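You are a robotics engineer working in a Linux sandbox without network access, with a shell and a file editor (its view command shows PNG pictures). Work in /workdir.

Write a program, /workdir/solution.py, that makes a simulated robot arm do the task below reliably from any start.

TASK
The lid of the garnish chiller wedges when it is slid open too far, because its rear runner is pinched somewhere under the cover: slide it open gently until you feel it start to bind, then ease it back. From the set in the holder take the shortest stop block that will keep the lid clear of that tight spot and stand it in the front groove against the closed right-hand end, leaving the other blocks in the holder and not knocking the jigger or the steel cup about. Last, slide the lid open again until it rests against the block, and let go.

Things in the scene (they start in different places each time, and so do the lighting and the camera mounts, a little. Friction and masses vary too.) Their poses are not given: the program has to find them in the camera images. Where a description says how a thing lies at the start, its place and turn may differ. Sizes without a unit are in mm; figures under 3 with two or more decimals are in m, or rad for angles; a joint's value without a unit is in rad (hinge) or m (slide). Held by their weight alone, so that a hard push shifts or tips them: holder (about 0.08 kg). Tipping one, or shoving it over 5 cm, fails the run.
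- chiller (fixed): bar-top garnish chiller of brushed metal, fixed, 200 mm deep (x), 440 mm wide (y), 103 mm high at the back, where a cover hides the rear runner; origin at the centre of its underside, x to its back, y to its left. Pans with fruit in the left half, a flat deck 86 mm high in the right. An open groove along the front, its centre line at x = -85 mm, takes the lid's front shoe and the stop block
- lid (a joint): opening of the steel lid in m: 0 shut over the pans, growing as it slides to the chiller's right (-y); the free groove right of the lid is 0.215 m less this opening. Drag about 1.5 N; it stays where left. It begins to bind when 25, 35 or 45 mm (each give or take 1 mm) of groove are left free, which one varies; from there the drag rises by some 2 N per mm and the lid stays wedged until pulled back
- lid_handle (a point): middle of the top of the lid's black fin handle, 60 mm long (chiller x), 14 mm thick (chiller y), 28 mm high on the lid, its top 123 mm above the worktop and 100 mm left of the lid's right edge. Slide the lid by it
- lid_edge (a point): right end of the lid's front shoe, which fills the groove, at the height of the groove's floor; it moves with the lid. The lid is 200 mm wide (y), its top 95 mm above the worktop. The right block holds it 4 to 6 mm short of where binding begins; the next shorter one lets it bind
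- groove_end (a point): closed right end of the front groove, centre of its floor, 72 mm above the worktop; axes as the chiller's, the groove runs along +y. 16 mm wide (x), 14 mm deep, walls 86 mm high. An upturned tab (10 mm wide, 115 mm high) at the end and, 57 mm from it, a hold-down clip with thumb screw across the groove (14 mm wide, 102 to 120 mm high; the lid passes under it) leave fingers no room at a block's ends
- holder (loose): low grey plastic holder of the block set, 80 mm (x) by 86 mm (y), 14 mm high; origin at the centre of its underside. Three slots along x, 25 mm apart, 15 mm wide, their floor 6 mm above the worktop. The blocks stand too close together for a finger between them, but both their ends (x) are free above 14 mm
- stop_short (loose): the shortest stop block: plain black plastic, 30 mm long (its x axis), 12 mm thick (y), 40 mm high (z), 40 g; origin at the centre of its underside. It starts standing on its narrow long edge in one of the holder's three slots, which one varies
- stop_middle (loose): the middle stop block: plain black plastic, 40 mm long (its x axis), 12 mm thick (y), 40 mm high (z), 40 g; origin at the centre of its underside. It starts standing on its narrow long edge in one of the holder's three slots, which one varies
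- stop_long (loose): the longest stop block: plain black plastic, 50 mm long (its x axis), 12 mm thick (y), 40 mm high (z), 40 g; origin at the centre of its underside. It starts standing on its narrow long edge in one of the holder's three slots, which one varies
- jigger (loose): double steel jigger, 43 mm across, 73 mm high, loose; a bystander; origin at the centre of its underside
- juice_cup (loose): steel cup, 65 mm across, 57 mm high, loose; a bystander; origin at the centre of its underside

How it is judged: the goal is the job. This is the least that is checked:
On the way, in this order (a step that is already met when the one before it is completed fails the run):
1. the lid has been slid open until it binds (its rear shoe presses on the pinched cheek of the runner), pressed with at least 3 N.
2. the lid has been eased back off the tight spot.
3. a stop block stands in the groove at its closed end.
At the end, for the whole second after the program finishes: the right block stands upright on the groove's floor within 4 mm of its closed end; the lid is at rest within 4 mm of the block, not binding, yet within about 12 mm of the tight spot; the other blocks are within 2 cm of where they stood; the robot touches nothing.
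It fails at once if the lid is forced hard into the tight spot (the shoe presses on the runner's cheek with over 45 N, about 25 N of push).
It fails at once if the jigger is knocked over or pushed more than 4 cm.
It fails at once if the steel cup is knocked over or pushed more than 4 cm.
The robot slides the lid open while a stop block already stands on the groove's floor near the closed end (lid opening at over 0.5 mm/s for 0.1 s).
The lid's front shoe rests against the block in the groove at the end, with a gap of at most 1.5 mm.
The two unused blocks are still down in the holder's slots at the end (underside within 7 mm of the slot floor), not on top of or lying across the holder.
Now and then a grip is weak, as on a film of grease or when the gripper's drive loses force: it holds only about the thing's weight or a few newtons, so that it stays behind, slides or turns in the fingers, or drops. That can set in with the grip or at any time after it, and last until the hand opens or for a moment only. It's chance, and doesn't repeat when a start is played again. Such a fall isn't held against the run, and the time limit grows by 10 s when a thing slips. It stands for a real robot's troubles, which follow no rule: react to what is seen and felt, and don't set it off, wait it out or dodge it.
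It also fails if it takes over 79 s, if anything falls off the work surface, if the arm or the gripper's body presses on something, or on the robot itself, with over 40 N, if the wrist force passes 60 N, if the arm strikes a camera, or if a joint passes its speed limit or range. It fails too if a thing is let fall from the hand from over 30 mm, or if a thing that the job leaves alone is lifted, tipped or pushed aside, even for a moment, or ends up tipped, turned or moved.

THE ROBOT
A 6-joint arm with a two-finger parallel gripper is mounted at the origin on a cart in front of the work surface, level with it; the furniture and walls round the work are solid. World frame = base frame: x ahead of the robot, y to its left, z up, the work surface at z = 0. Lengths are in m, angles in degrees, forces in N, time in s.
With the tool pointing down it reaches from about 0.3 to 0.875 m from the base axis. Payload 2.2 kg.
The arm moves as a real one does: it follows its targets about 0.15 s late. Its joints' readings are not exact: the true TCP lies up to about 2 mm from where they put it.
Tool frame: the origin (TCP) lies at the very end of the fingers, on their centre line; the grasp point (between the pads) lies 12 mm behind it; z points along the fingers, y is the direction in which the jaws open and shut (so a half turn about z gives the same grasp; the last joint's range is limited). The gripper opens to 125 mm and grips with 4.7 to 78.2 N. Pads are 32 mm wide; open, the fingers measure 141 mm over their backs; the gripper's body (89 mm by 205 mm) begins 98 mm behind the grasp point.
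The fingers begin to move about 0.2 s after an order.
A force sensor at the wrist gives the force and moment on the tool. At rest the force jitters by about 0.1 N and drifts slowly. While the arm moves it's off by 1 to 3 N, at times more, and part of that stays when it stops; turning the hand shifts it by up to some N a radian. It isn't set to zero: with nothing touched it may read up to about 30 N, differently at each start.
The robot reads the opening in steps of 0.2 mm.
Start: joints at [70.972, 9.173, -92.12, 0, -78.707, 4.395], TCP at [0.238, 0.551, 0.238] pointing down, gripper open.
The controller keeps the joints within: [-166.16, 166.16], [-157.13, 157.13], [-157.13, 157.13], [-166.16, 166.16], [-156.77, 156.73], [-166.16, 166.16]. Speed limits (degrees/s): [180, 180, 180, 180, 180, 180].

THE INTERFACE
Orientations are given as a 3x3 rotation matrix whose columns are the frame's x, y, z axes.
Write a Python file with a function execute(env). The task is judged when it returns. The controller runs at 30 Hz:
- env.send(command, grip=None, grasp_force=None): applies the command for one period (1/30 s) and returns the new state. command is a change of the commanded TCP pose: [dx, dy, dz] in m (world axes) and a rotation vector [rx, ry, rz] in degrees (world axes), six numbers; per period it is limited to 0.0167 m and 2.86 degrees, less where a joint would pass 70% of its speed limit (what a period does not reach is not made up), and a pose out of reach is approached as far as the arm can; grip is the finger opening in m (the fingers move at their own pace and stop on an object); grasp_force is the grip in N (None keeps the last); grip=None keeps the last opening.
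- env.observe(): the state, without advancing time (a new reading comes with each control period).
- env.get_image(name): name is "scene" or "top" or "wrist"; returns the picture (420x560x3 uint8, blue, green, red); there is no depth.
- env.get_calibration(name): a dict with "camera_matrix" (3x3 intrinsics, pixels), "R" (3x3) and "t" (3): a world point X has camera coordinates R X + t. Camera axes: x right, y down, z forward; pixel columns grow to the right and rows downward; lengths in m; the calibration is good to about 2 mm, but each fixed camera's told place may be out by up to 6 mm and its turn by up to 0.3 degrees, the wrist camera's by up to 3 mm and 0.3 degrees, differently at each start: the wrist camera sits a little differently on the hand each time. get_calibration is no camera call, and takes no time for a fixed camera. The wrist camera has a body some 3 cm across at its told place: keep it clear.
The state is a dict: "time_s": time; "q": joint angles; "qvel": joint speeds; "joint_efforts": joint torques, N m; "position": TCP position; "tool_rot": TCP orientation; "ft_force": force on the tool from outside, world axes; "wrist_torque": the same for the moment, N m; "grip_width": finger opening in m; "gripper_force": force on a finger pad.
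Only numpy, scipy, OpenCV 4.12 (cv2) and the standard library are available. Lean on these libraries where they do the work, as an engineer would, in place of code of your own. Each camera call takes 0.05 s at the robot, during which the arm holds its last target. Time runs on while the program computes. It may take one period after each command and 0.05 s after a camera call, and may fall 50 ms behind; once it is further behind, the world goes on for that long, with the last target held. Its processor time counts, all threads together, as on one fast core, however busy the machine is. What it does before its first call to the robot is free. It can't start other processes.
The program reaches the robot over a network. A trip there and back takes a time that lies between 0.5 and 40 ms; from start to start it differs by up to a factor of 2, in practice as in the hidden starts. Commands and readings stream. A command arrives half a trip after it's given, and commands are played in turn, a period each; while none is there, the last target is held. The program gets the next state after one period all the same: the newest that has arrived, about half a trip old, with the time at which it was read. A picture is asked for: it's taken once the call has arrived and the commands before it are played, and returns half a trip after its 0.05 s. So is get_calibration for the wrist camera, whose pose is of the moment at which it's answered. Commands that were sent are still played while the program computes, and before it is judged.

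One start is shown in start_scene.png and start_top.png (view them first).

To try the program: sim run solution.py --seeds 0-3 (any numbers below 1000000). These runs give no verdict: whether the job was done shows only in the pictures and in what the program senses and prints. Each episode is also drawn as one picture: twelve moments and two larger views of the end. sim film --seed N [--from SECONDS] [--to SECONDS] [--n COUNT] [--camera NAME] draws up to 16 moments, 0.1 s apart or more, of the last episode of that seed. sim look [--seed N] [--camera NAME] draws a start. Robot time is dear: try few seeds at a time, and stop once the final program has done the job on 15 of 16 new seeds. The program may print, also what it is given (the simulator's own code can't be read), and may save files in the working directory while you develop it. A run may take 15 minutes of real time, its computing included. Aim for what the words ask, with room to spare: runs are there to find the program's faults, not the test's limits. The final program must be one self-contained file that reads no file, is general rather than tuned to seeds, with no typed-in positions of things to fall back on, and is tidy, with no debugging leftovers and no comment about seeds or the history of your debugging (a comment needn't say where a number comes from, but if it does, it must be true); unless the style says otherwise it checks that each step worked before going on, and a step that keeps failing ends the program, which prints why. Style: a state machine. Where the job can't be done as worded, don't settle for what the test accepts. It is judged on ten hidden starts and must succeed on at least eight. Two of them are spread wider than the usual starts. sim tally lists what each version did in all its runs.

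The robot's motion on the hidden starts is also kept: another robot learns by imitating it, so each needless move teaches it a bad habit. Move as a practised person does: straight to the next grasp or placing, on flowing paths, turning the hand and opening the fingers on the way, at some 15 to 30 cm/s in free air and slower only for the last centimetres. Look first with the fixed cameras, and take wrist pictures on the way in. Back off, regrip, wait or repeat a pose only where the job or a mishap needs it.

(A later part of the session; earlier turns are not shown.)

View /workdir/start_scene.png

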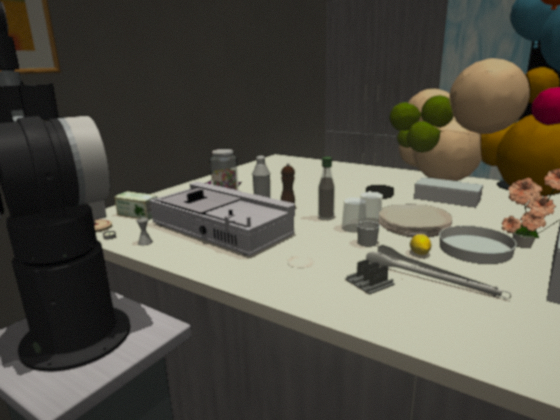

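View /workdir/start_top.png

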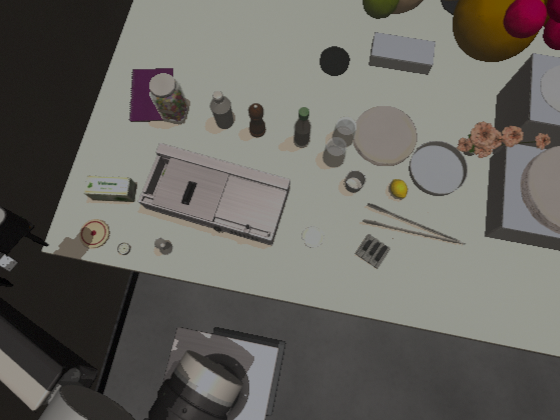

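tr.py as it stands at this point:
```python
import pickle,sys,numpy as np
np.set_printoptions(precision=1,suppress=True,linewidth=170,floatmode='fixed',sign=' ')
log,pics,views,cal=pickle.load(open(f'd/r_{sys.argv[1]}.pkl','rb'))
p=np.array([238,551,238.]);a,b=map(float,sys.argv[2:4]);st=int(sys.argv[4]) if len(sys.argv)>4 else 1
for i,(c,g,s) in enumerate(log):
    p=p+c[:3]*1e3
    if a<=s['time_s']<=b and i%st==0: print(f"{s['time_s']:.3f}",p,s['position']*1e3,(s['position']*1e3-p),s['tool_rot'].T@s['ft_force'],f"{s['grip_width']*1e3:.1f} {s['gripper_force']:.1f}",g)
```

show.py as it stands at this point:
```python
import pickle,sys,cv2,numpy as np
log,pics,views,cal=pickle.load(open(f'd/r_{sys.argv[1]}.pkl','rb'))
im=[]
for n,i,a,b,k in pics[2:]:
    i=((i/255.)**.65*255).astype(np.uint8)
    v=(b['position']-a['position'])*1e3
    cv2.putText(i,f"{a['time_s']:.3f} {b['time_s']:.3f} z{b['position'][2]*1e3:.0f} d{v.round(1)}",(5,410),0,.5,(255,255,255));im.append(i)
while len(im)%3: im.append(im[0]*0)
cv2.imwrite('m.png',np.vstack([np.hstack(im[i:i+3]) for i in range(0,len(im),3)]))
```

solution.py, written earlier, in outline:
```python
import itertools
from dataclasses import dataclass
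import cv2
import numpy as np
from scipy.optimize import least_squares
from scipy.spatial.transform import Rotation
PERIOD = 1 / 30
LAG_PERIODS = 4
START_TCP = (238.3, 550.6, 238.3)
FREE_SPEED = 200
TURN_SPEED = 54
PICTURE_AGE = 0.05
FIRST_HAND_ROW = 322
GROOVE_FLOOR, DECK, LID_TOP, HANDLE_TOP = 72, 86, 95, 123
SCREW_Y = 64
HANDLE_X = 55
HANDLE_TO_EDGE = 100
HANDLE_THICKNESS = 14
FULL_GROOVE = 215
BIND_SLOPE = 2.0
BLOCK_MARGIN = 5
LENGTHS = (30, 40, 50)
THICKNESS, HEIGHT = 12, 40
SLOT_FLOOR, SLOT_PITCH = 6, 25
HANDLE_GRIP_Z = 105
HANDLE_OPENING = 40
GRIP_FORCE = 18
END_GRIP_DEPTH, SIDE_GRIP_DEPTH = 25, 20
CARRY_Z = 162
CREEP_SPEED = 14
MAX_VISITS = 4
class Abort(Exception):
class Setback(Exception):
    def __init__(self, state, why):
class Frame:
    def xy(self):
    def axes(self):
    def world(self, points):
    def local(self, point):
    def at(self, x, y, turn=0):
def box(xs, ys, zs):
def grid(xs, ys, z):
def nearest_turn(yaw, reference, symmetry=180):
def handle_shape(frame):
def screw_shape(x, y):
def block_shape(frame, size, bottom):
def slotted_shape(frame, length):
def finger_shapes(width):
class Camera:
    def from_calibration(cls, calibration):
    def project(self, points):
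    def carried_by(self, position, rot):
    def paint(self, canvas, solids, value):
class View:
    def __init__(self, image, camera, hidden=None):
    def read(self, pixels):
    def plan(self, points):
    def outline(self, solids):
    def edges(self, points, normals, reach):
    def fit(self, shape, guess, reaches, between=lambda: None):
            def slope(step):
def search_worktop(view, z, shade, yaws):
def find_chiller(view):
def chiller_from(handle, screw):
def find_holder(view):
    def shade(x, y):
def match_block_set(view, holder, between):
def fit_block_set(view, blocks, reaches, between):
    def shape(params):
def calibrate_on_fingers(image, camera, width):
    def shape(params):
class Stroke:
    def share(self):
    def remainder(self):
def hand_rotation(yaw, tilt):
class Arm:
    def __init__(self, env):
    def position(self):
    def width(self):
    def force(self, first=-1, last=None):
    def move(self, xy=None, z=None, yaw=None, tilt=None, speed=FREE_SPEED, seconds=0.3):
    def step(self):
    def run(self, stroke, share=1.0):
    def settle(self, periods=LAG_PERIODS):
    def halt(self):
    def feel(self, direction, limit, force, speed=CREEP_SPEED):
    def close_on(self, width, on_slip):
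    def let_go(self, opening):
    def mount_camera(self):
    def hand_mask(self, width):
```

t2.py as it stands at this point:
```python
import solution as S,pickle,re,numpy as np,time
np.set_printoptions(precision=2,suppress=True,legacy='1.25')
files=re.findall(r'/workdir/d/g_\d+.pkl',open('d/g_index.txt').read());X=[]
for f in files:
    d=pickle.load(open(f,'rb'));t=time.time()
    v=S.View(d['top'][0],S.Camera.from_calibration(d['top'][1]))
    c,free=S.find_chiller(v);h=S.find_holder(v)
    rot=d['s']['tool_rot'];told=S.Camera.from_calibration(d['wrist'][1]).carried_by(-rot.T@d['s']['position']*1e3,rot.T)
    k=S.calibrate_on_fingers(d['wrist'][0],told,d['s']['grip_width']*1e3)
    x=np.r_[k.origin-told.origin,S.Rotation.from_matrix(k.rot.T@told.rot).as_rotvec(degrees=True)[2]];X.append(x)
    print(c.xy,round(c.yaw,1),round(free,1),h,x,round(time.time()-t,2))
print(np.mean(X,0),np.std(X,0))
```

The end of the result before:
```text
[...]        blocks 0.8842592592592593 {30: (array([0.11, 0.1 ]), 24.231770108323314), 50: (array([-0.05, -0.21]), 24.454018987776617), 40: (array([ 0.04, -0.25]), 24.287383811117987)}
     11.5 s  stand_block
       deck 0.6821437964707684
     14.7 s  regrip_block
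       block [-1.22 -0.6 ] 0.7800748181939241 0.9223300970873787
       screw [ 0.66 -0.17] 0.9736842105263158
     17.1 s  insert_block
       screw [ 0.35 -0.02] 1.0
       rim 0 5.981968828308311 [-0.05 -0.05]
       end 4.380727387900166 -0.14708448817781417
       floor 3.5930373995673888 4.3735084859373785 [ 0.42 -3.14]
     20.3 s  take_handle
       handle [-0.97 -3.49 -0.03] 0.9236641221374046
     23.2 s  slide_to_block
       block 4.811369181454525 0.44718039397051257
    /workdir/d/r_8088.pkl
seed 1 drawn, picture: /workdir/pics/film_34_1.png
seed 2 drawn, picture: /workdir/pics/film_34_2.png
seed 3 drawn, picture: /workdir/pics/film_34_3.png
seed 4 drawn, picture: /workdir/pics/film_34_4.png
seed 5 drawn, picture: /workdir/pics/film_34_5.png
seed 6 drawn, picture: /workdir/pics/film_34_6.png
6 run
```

```bash
cd /workdir; python3 tr.py 78497 11.2 15.0 2; python3 tr.py 75857 6.2 8.2 1; python3 show.py 78497; sim film --seed 4 --from 11.5 --to 15 --n 12 --camera wrist
```

View /workdir/m.png

```text
11.208 [ 450.7 -347.7   29.3] [ 451.2 -348.7   39.7] [ 0.5 -1.0 10.5] [-4.2  4.1  3.0] 71.9 0.0 0.072
11.275 [ 450.7 -347.7   25.4] [ 451.0 -348.5   35.0] [ 0.3 -0.9  9.6] [-4.3  4.0  2.4] 71.9 0.0 0.072
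11.342 [ 450.7 -347.7   22.5] [ 450.8 -348.4   30.5] [ 0.1 -0.7  8.0] [-4.5  4.6  3.6] 71.9 0.0 0.072
11.408 [ 450.7 -347.7   20.9] [ 450.7 -348.3   26.7] [-0.1 -0.7  5.8] [-4.8  3.8  3.8] 71.9 0.0 0.0
11.475 [ 450.7 -347.7   20.7] [ 450.5 -348.2   23.7] [-0.2 -0.6  3.0] [-4.8  3.1  3.7] 71.9 0.0 0.0
11.542 [ 450.7 -347.7   20.7] [ 450.5 -348.2   22.0] [-0.2 -0.5  1.3] [-4.7  4.1  3.9] 71.9 0.0 0.0
11.608 [ 450.7 -347.7   20.7] [ 450.9 -348.2   21.5] [ 0.1 -0.5  0.8] [-4.4  3.9  3.2] 69.9 0.0 0.0
11.675 [ 450.7 -347.7   20.7] [ 451.3 -348.3   21.6] [ 0.6 -0.7  0.9] [-4.2  3.4  3.0] 56.9 0.0 0.0
11.742 [ 450.7 -347.7   20.7] [ 451.4 -348.3   21.6] [ 0.7 -0.7  0.9] [-4.3  3.9  2.6] 49.8 18.0 0.0
11.808 [ 450.7 -347.7   21.3] [ 451.4 -348.3   21.6] [ 0.7 -0.7  0.4] [-4.2  3.8  2.3] 49.8 18.0 0.0
11.875 [ 450.7 -347.7   25.5] [ 451.4 -348.3   21.6] [ 0.6 -0.7 -3.9] [-4.0  4.1  2.5] 49.8 18.0 0.0
11.942 [ 450.7 -347.7   33.4] [ 451.3 -348.1   21.8] [  0.6  -0.5 -11.6] [-3.4  2.7  3.9] 49.8 8.9 0.0
12.008 [ 450.7 -347.7   44.2] [ 449.3 -346.7   24.4] [ -1.4   0.9 -19.8] [-3.6  4.0  4.5] 50.0 7.2 0.0
12.075 [ 450.7 -347.7   57.3] [ 448.3 -346.1   31.1] [ -2.4   1.6 -26.2] [-4.6  4.1  5.1] 50.0 7.1 0.0
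12.142 [ 450.7 -347.7   71.8] [ 449.1 -346.5   42.0] [ -1.6   1.1 -29.8] [-3.7  3.7  4.5] 50.0 7.1 0.0
12.208 [ 450.7 -347.7   87.3] [ 450.5 -347.5   55.6] [ -0.2   0.2 -31.6] [-4.2  4.2  3.7] 50.0 7.1 0.0
12.275 [ 451.4 -346.5  102.9] [ 451.1 -347.8   70.1] [ -0.2  -1.4 -32.8] [-5.5  2.8  3.6] 50.0 7.1 0.0
12.342 [ 453.1 -343.0  118.0] [ 451.3 -347.6   85.1] [ -1.8  -4.6 -32.9] [-3.8  3.4  2.5] 50.0 7.1 0.0
12.408 [ 456.0 -337.5  131.9] [ 452.2 -346.4  100.5] [ -3.8  -8.9 -31.4] [-2.9  4.3  4.0] 50.0 7.1 0.0
12.475 [ 459.7 -330.3  143.9] [ 454.0 -343.5  115.5] [ -5.7 -13.2 -28.4] [-3.3  4.6  2.8] 50.0 7.1 0.0
12.542 [ 464.2 -321.5  153.3] [ 456.8 -338.7  129.6] [ -7.4 -17.2 -23.8] [-2.7  3.7  3.1] 50.0 7.1 0.0
12.608 [ 469.5 -311.4  159.5] [ 460.5 -332.0  141.8] [ -9.0 -20.6 -17.7] [-5.5  3.2  3.0] 50.0 7.1 0.0
12.675 [ 475.3 -300.1  161.7] [ 465.1 -323.7  151.7] [-10.2 -23.6 -10.0] [-6.1  2.4  2.1] 50.0 7.1 0.0
12.742 [ 481.5 -288.0  161.7] [ 470.3 -314.0  158.4] [-11.2 -26.0  -3.3] [-6.7  5.0  2.1] 50.0 7.1 0.0
12.808 [ 488.1 -275.3  161.7] [ 475.9 -303.1  161.7] [-12.1 -27.8   0.0] [-5.1  2.4  2.4] 50.0 7.1 0.0
12.875 [ 494.8 -262.2  161.7] [ 482.1 -291.2  163.2] [-12.7 -29.1   1.5] [-6.2  2.1  2.3] 50.0 7.1 0.0
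12.942 [ 501.7 -248.9  161.7] [ 489.2 -279.1  164.3] [-12.5 -30.2   2.6] [-5.8  3.8  4.1] 50.0 7.1 0.0
13.008 [ 508.5 -235.6  161.7] [ 495.9 -265.9  164.5] [-12.7 -30.3   2.8] [-6.6  1.1  2.1] 50.0 7.1 0.0
13.075 [ 515.2 -222.7  161.7] [ 502.4 -252.6  164.4] [-12.8 -30.0   2.7] [-7.5  1.1  3.7] 50.0 7.1 0.0
13.142 [ 521.6 -210.2  161.7] [ 509.0 -239.4  164.4] [-12.7 -29.2   2.7] [-7.4  1.1  4.7] 50.0 7.1 0.0
13.208 [ 527.7 -198.5  161.7] [ 515.1 -226.1  164.2] [-12.6 -27.6   2.5] [-7.5 -1.2  4.5] 50.0 7.1 0.0
13.275 [ 533.2 -187.8  161.7] [ 520.8 -213.4  163.7] [-12.4 -25.6   2.0] [-9.5 -0.8  3.1] 50.0 7.1 0.0
13.342 [ 538.1 -178.3  161.5] [ 526.9 -201.7  163.7] [-11.2 -23.4   2.3] [-12.0  -0.3   1.8] 50.0 7.1 0.0
13.408 [ 542.3 -170.2  159.8] [ 532.6 -190.8  163.8] [ -9.7 -20.6   4.0] [-9.1 -2.1  3.7] 50.0 7.1 0.0
13.475 [ 545.6 -163.9  156.6] [ 537.5 -181.1  163.4] [ -8.1 -17.2   6.7] [-8.1 -1.5  2.5] 50.0 7.1 0.0
13.542 [ 547.9 -159.4  152.4] [ 541.2 -172.6  161.9] [ -6.7 -13.2   9.6] [-8.1 -2.2  3.4] 50.0 7.1 0.0
13.608 [ 549.1 -157.0  147.2] [ 544.6 -165.9  159.1] [-4.5 -8.9 11.9] [-8.8 -3.1  4.2] 50.0 7.1 0.0
13.675 [ 549.2 -156.7  141.4] [ 547.4 -161.1  155.5] [-1.8 -4.4 14.1] [-10.1  -3.5   3.2] 50.0 7.1 0.0
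13.742 [ 549.2 -156.7  135.3] [ 550.3 -158.7  151.6] [ 1.0 -2.0 16.3] [-8.5 -1.9  2.6] 50.0 7.1 0.0
13.808 [ 549.2 -156.7  129.1] [ 551.0 -157.8  145.6] [ 1.8 -1.1 16.6] [-7.9 -1.7  3.2] 50.0 7.1 0.0
13.875 [ 549.2 -156.7  123.1] [ 550.1 -157.4  138.3] [ 0.9 -0.7 15.3] [-8.9 -2.1  4.5] 50.0 7.1 0.0
13.942 [ 549.2 -156.7  117.5] [ 549.6 -157.4  131.4] [ 0.3 -0.7 13.8] [-8.9 -1.6  4.1] 50.0 7.1 0.0
14.008 [ 549.2 -156.7  112.8] [ 549.4 -157.3  125.0] [ 0.2 -0.6 12.2] [-9.2 -2.5  2.8] 50.0 7.1 0.0
14.075 [ 549.2 -156.7  108.9] [ 549.4 -157.3  119.4] [ 0.2 -0.6 10.4] [-7.9 -3.3  4.0] 50.0 7.1 0.0
14.142 [ 549.2 -156.7  105.9] [ 549.4 -157.3  114.4] [ 0.1 -0.6  8.5] [-8.1 -2.9  3.8] 50.0 7.1 0.0
14.208 [ 549.2 -156.7  104.1] [ 549.4 -157.3  110.4] [ 0.1 -0.6  6.4] [-8.5 -1.8  3.4] 50.0 7.1 0.0
14.275 [ 549.2 -156.7  103.1] [ 549.4 -157.3  107.3] [ 0.2 -0.6  4.2] [-8.8 -1.6  4.1] 50.0 7.1 0.0
14.342 [ 549.2 -156.7  102.2] [ 549.5 -157.1  105.4] [ 0.2 -0.4  3.2] [-9.1 -1.6  4.1] 50.0 7.1 0.0
14.408 [ 549.2 -156.7  101.3] [ 549.8 -157.1  104.2] [ 0.5 -0.4  3.0] [-8.3 -1.7  3.3] 50.0 7.1 0.0
14.475 [ 549.2 -156.7  100.3] [ 550.0 -157.1  103.3] [ 0.8 -0.4  3.0] [-8.5 -1.4  2.6] 50.0 7.1 0.0
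14.542 [ 549.2 -156.7   99.4] [ 550.1 -157.2  102.4] [ 0.8 -0.5  3.0] [-8.9 -1.9  2.8] 50.0 7.1 0.0
14.608 [ 549.2 -156.7   98.5] [ 550.3 -157.2  101.6] [ 1.0 -0.5  3.1] [-8.3 -1.8  1.9] 50.0 7.1 0.0
14.675 [ 549.2 -156.7   97.5] [ 550.4 -157.2  100.7] [ 1.1 -0.5  3.2] [-8.6 -2.4  2.1] 50.0 7.1 0.0
14.742 [ 549.2 -156.7   96.6] [ 550.2 -157.2   99.6] [ 0.9 -0.5  3.0] [-8.8 -1.8  2.4] 50.0 7.1 0.0
14.808 [ 549.2 -156.7   95.7] [ 550.0 -157.1   98.5] [ 0.7 -0.4  2.8] [-8.7 -1.5  2.0] 50.0 7.1 0.0
14.875 [ 549.2 -156.7   94.7] [ 549.9 -157.1   97.4] [ 0.6 -0.4  2.7] [-8.3 -2.1  2.7] 50.0 7.1 0.0
14.942 [ 549.2 -156.7   94.7] [ 549.8 -157.1   96.4] [ 0.6 -0.4  1.7] [-8.8 -1.9  2.5] 50.0 7.1 0.07
6.200 [ 595.0    4.4  104.7] [ 595.6    6.1  105.7] [ 0.6  1.7  1.0] [-5.1  3.3 -6.2] 14.0 18.0 0.0
6.233 [ 595.1    3.9  104.7] [ 595.7    5.9  105.7] [ 0.6  1.9  1.0] [-5.0  2.7 -6.0] 14.0 18.0 0.0
6.267 [ 595.2    3.5  104.7] [ 595.7    5.6  105.7] [ 0.5  2.1  1.0] [-5.2  2.4 -6.4] 14.0 18.0 0.0
6.300 [ 595.3    3.0  104.7] [ 595.8    5.3  105.7] [ 0.5  2.3  1.0] [-5.0  2.0 -6.1] 14.0 18.0 0.0
6.333 [ 595.3    2.5  104.7] [ 595.8    5.0  105.7] [ 0.5  2.5  1.0] [-5.3  1.1 -6.1] 14.0 18.0 0.0
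6.367 [ 595.4    2.1  104.7] [ 595.8    4.8  105.7] [ 0.4  2.7  1.0] [-5.4  0.9 -6.2] 14.0 18.0 0.0
6.400 [ 595.5    1.6  104.7] [ 595.9    4.6  105.7] [ 0.4  3.0  1.0] [-5.2  0.2 -6.7] 14.0 18.0 0.0
6.433 [ 594.9    5.1  104.7] [ 595.9    4.5  105.7] [ 1.0 -0.6  1.0] [-5.0 -0.4 -7.1] 14.0 18.0 0.0
6.467 [ 594.8    5.7  104.7] [ 595.9    4.3  105.7] [ 1.1 -1.4  1.0] [-5.3 -0.4 -6.8] 14.0 18.0 0.0
6.500 [ 594.6    6.5  104.7] [ 596.0    4.1  105.7] [ 1.3 -2.4  1.0] [-5.2  0.5 -6.7] 14.0 18.0 0.0
6.533 [ 594.4    7.7  104.7] [ 596.0    4.1  105.7] [ 1.5 -3.5  1.0] [-5.3  1.3 -6.3] 14.0 18.0 0.0
6.567 [ 594.2    9.1  104.7] [ 596.0    4.1  105.7] [ 1.8 -4.9  1.0] [-5.4  2.5 -6.4] 14.0 18.0 0.0
6.600 [ 593.9   10.7  104.7] [ 596.0    4.2  105.7] [ 2.1 -6.5  1.0] [-5.6  4.8 -5.9] 14.0 18.0 0.0
6.633 [ 593.6   12.4  104.7] [ 596.0    4.2  105.7] [ 2.4 -8.2  1.0] [-5.8  6.9 -5.5] 14.0 18.0 0.0
6.667 [ 593.2   14.3  104.7] [ 596.0    4.3  105.7] [  2.7 -10.0   1.0] [-6.3  9.3 -4.7] 14.0 18.0 0.0
6.700 [ 592.9   16.3  104.7] [ 595.9    4.5  105.7] [  3.1 -11.8   1.0] [-6.5 12.0 -3.8] 14.0 18.0 0.0
6.733 [ 592.5   18.4  104.7] [ 595.8    5.4  105.7] [  3.3 -13.0   1.0] [-6.1 12.1 -3.8] 14.0 18.0 0.0
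6.767 [ 592.1   20.4  104.7] [ 595.5    7.2  105.7] [  3.3 -13.2   1.0] [-5.8 10.2 -4.3] 14.0 18.0 0.0
6.800 [ 591.8   22.5  104.7] [ 595.0    9.3  105.7] [  3.3 -13.1   1.0] [-6.1  8.0 -2.9] 14.0 18.0 0.0
6.833 [ 591.4   24.5  104.7] [ 594.7   11.4  105.7] [  3.3 -13.1   1.0] [-5.8  8.0 -2.5] 14.0 18.0 0.0
6.867 [ 591.1   26.4  104.7] [ 594.4   13.3  105.7] [  3.3 -13.1   1.0] [-4.8  8.6 -3.5] 14.0 18.0 0.0
6.900 [ 590.7   28.1  104.7] [ 594.0   15.1  105.7] [  3.3 -13.0   1.0] [-5.3  9.3 -3.1] 14.0 18.0 0.0
6.933 [ 590.4   29.7  104.7] [ 593.6   17.1  105.7] [  3.2 -12.6   1.0] [-6.2  8.6 -3.3] 14.0 18.0 0.0
6.967 [ 590.2   31.1  104.7] [ 593.2   19.2  105.7] [  3.0 -11.9   1.0] [-5.8  8.0 -3.9] 14.0 18.0 0.0
7.000 [ 590.0   32.3  104.7] [ 592.9   21.2  105.7] [  2.9 -11.1   1.0] [-5.3  8.6 -3.1] 14.0 18.0 0.0
7.033 [ 589.8   33.1  104.7] [ 592.6   22.9  105.7] [  2.8 -10.2   1.0] [-4.7  8.5 -3.1] 14.0 18.0 0.04
7.067 [ 589.7   33.7  104.7] [ 592.3   24.5  105.7] [ 2.6 -9.2  1.0] [-4.7  8.9 -2.8] 14.0 18.0 0.04
7.100 [ 589.7   33.9  104.7] [ 592.0   26.0  105.7] [ 2.3 -7.9  1.0] [-5.1  8.1 -3.1] 14.0 18.0 0.04
7.133 [ 589.7   33.9  104.7] [ 591.8   27.2  105.7] [ 2.1 -6.7  1.0] [-5.3  7.5 -3.6] 14.0 18.0 0.04
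7.167 [ 589.7   33.9  104.7] [ 591.6   28.2  105.7] [ 1.9 -5.7  1.0] [-5.3  7.6 -2.9] 14.0 18.0 0.04
7.200 [ 589.7   33.9  104.7] [ 591.5   28.9  105.7] [ 1.8 -5.0  1.0] [-5.4  8.0 -2.9] 14.0 18.0 0.04
7.233 [ 589.7   33.9  104.7] [ 591.4   29.7  105.4] [ 1.7 -4.2  0.7] [-3.6  6.8  3.4] 16.0 0.0 0.04
7.267 [ 589.7   33.9  104.7] [ 590.5   30.3  104.5] [ 0.8 -3.6 -0.2] [-4.5  7.8  3.9] 21.5 0.0 0.04
7.300 [ 589.7   33.9  105.2] [ 589.6   30.7  103.7] [-0.1 -3.2 -1.5] [-5.2  7.4  4.9] 29.0 0.0 0.04
7.333 [ 589.7   33.9  106.7] [ 589.1   30.9  103.5] [-0.6 -3.0 -3.2] [-5.6  6.9  4.2] 34.5 0.0 0.04
7.367 [ 589.7   33.9  108.9] [ 589.5   31.1  103.7] [-0.2 -2.7 -5.2] [-5.1  7.3  3.4] 37.2 0.0 0.04
7.400 [ 589.7   33.9  111.9] [ 589.9   31.5  104.1] [ 0.2 -2.4 -7.8] [-4.0  7.4  3.6] 38.6 0.0 0.04
7.433 [ 589.7   33.9  115.5] [ 589.6   31.7  104.7] [ -0.1  -2.2 -10.8] [-3.5  7.1  3.8] 39.4 0.0 0.04
7.467 [ 589.7   33.9  119.5] [ 588.6   31.8  105.5] [ -1.1  -2.1 -14.0] [-4.4  7.6  3.8] 39.6 0.0 0.04
7.500 [ 589.7   33.9  123.9] [ 587.7   31.9  107.1] [ -2.0  -1.9 -16.7] [-5.2  7.3  4.4] 39.8 0.0 0.04
7.533 [ 589.7   33.9  128.5] [ 587.3   32.2  109.7] [ -2.4  -1.7 -18.8] [-5.4  7.3  5.5] 40.0 0.0 0.04
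7.567 [ 589.7   33.9  133.2] [ 587.7   32.4  113.3] [ -2.0  -1.5 -19.9] [-5.7  7.4  5.2] 40.0 0.0 0.04
7.600 [ 589.6   33.5  137.9] [ 588.4   32.6  117.7] [ -1.2  -0.9 -20.3] [-4.7  7.0  4.6] 40.0 0.0 0.072
7.633 [ 589.3   32.4  142.5] [ 589.2   32.8  122.5] [ -0.1   0.4 -20.1] [-5.2  7.1  4.1] 40.0 0.0 0.072
7.667 [ 588.9   30.7  146.9] [ 589.8   33.0  127.4] [  0.9   2.3 -19.5] [-5.0  8.6  3.8] 40.0 0.0 0.072
7.700 [ 588.3   28.3  150.9] [ 590.2   33.0  132.4] [  1.9   4.7 -18.6] [-4.7  7.7  3.1] 40.0 0.0 0.072
7.733 [ 587.6   25.3  154.5] [ 590.4   32.9  137.2] [  2.8   7.6 -17.3] [-5.0  7.5  2.0] 40.0 0.0 0.072
7.767 [ 586.7   21.7  157.5] [ 590.3   32.6  141.9] [  3.6  10.9 -15.6] [-4.3  7.0  2.2] 40.0 0.0 0.072
7.800 [ 585.6   17.5  159.7] [ 590.0   31.4  146.3] [  4.4  13.9 -13.5] [-5.1  5.9  1.6] 42.0 0.0 0.072
7.833 [ 584.5   12.8  161.2] [ 589.6   29.2  150.3] [  5.1  16.5 -10.9] [-5.2  4.8  1.5] 47.7 0.0 0.072
7.867 [ 583.2    7.5  161.7] [ 589.0   26.3  153.8] [ 5.8 18.8 -7.9] [-5.0  6.0  3.1] 55.0 0.0 0.072
7.900 [ 581.8    1.8  161.7] [ 588.3   22.8  156.8] [ 6.5 21.0 -4.9] [-4.5  6.4  2.3] 62.8 0.0 0.072
7.933 [580.3  -4.3 161.7] [ 587.4   18.8  159.2] [ 7.1 23.1 -2.5] [-4.9  7.2  2.3] 67.6 0.0 0.072
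7.967 [578.6 -10.9 161.7] [ 586.9   14.4  161.2] [ 8.2 25.2 -0.5] [-3.5  5.6  2.7] 69.7 0.0 0.072
8.000 [576.9 -17.8 161.7] [ 586.4    9.4  162.9] [  9.5  27.2   1.2] [-4.4  5.8  1.8] 70.9 0.0 0.072
8.033 [575.1 -25.1 161.7] [ 585.5    3.9  164.0] [ 10.3  29.0   2.3] [-4.6  5.3  2.8] 71.5 0.0 0.072
8.067 [573.2 -32.8 161.7] [583.9  -2.0 164.4] [ 10.7  30.8   2.7] [-5.3  4.4  3.2] 71.7 0.0 0.072
8.100 [571.3 -40.7 161.7] [582.1  -8.4 164.4] [ 10.8  32.3   2.7] [-5.1  6.2  2.7] 71.9 0.0 0.072
8.133 [569.2 -48.9 161.7] [580.1 -15.2 164.3] [ 10.9  33.8   2.6] [-3.3  6.7  3.7] 71.9 0.0 0.072
8.167 [567.1 -57.4 161.7] [578.2 -22.4 164.3] [ 11.1  35.0   2.6] [-3.1  7.7  3.9] 71.9 0.0 0.072
8.200 [565.0 -66.1 161.7] [576.3 -29.9 164.3] [ 11.3  36.2   2.6] [-3.6  4.9  4.8] 71.9 0.0 0.072
picture: /workdir/pics/part_0_4.png
```

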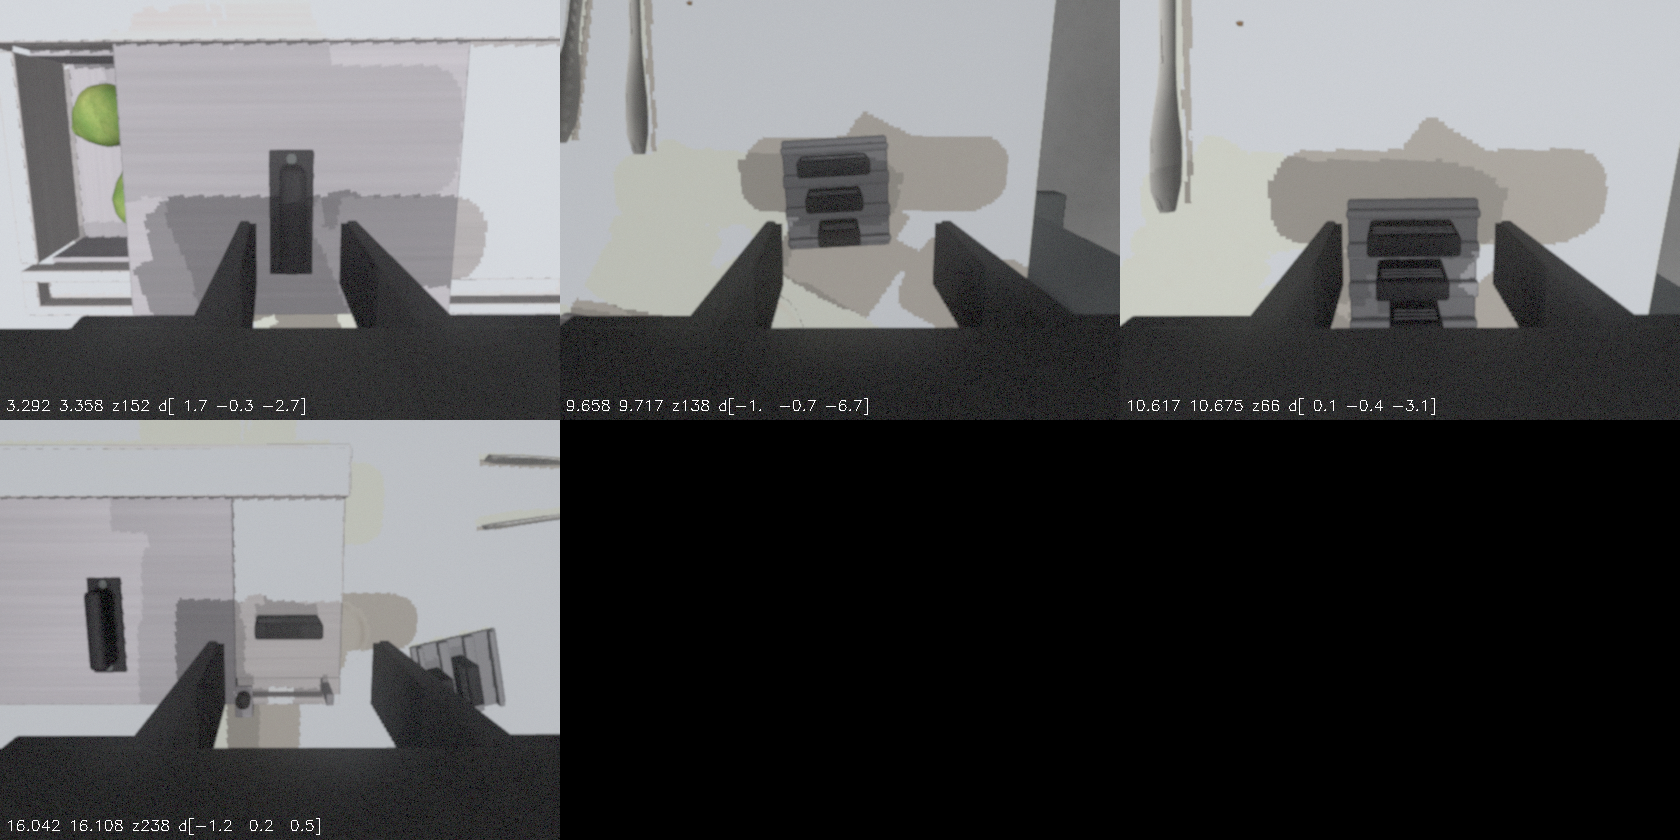

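```bash
cd /workdir; cat > weak.py <<'E'
import pickle,glob,numpy as np,sys,os
for f in sorted(glob.glob('d/r_*.pkl'),key=os.path.getmtime)[-int(sys.argv[1]):]:
    log=pickle.load(open(f,'rb'))[0]
    w=[(round(s['time_s'],2),round(s['gripper_force'],1),round(s['grip_width']*1e3,1)) for c,g,s in log if g==0 and 0<s['gripper_force']<16]
    print(f,len(w),w[:3],w[-2:])
E
python3 weak.py 7
cat > t3.py <<'E'
import solution as S,pickle,re,numpy as np
np.set_printoptions(precision=2,suppress=True,legacy='1.25')
files=re.findall(r'/workdir/d/g_\d+.pkl',open('d/g_index.txt').read());X=[]
for f in files:
    d=pickle.load(open(f,'rb'))
    rot=d['s']['tool_rot'];told=S.Camera.from_calibration(d['wrist'][1]).carried_by(-rot.T@d['s']['position']*1e3,rot.T)
    k=S.calibrate_on_fingers(d['wrist'][0],told,d['s']['grip_width']*1e3)
    g=d['wrist'][0].astype(float).mean(2)[300:380,185:200].mean(1);X.append((k,300.5+np.diff(g).argmin()))
o=S.least_squares(lambda p:[k.project(np.array([p[0],-30,p[1]]))[1]-r for k,r in X],[20,-120]);print(o.x,o.fun)
E
python3 t3.py
```

```text
d/r_45590.pkl 1 [(19.02, 1.1, 12.6)] [(19.02, 1.1, 12.6)]
d/r_78497.pkl 90 [(11.94, 8.9, 49.8), (11.97, 7.5, 50.0), (12.01, 7.2, 50.0)] [(14.88, 7.1, 50.0), (14.91, 7.1, 50.0)]
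d/r_75857.pkl 1 [(17.09, 0.1, 12.6)] [(17.09, 0.1, 12.6)]
d/r_49626.pkl 1 [(17.62, 0.0, 12.6)] [(17.62, 0.0, 12.6)]
d/r_36594.pkl 1 [(17.42, 0.7, 12.6)] [(17.42, 0.7, 12.6)]
d/r_47163.pkl 1 [(19.97, 0.5, 12.6)] [(19.97, 0.5, 12.6)]
d/r_8088.pkl 1 [(16.95, 0.7, 12.6)] [(16.95, 0.7, 12.6)]
[  24.24 -127.31] [-0.56  0.59 -0.1   0.67  1.46  0.64  0.6   1.81  0.96 -3.46  0.05  0.66
  0.36 -2.35 -1.22  2.12  0.02  0.21 -1.09 -3.32  1.58 -0.32 -1.1   1.76]
```

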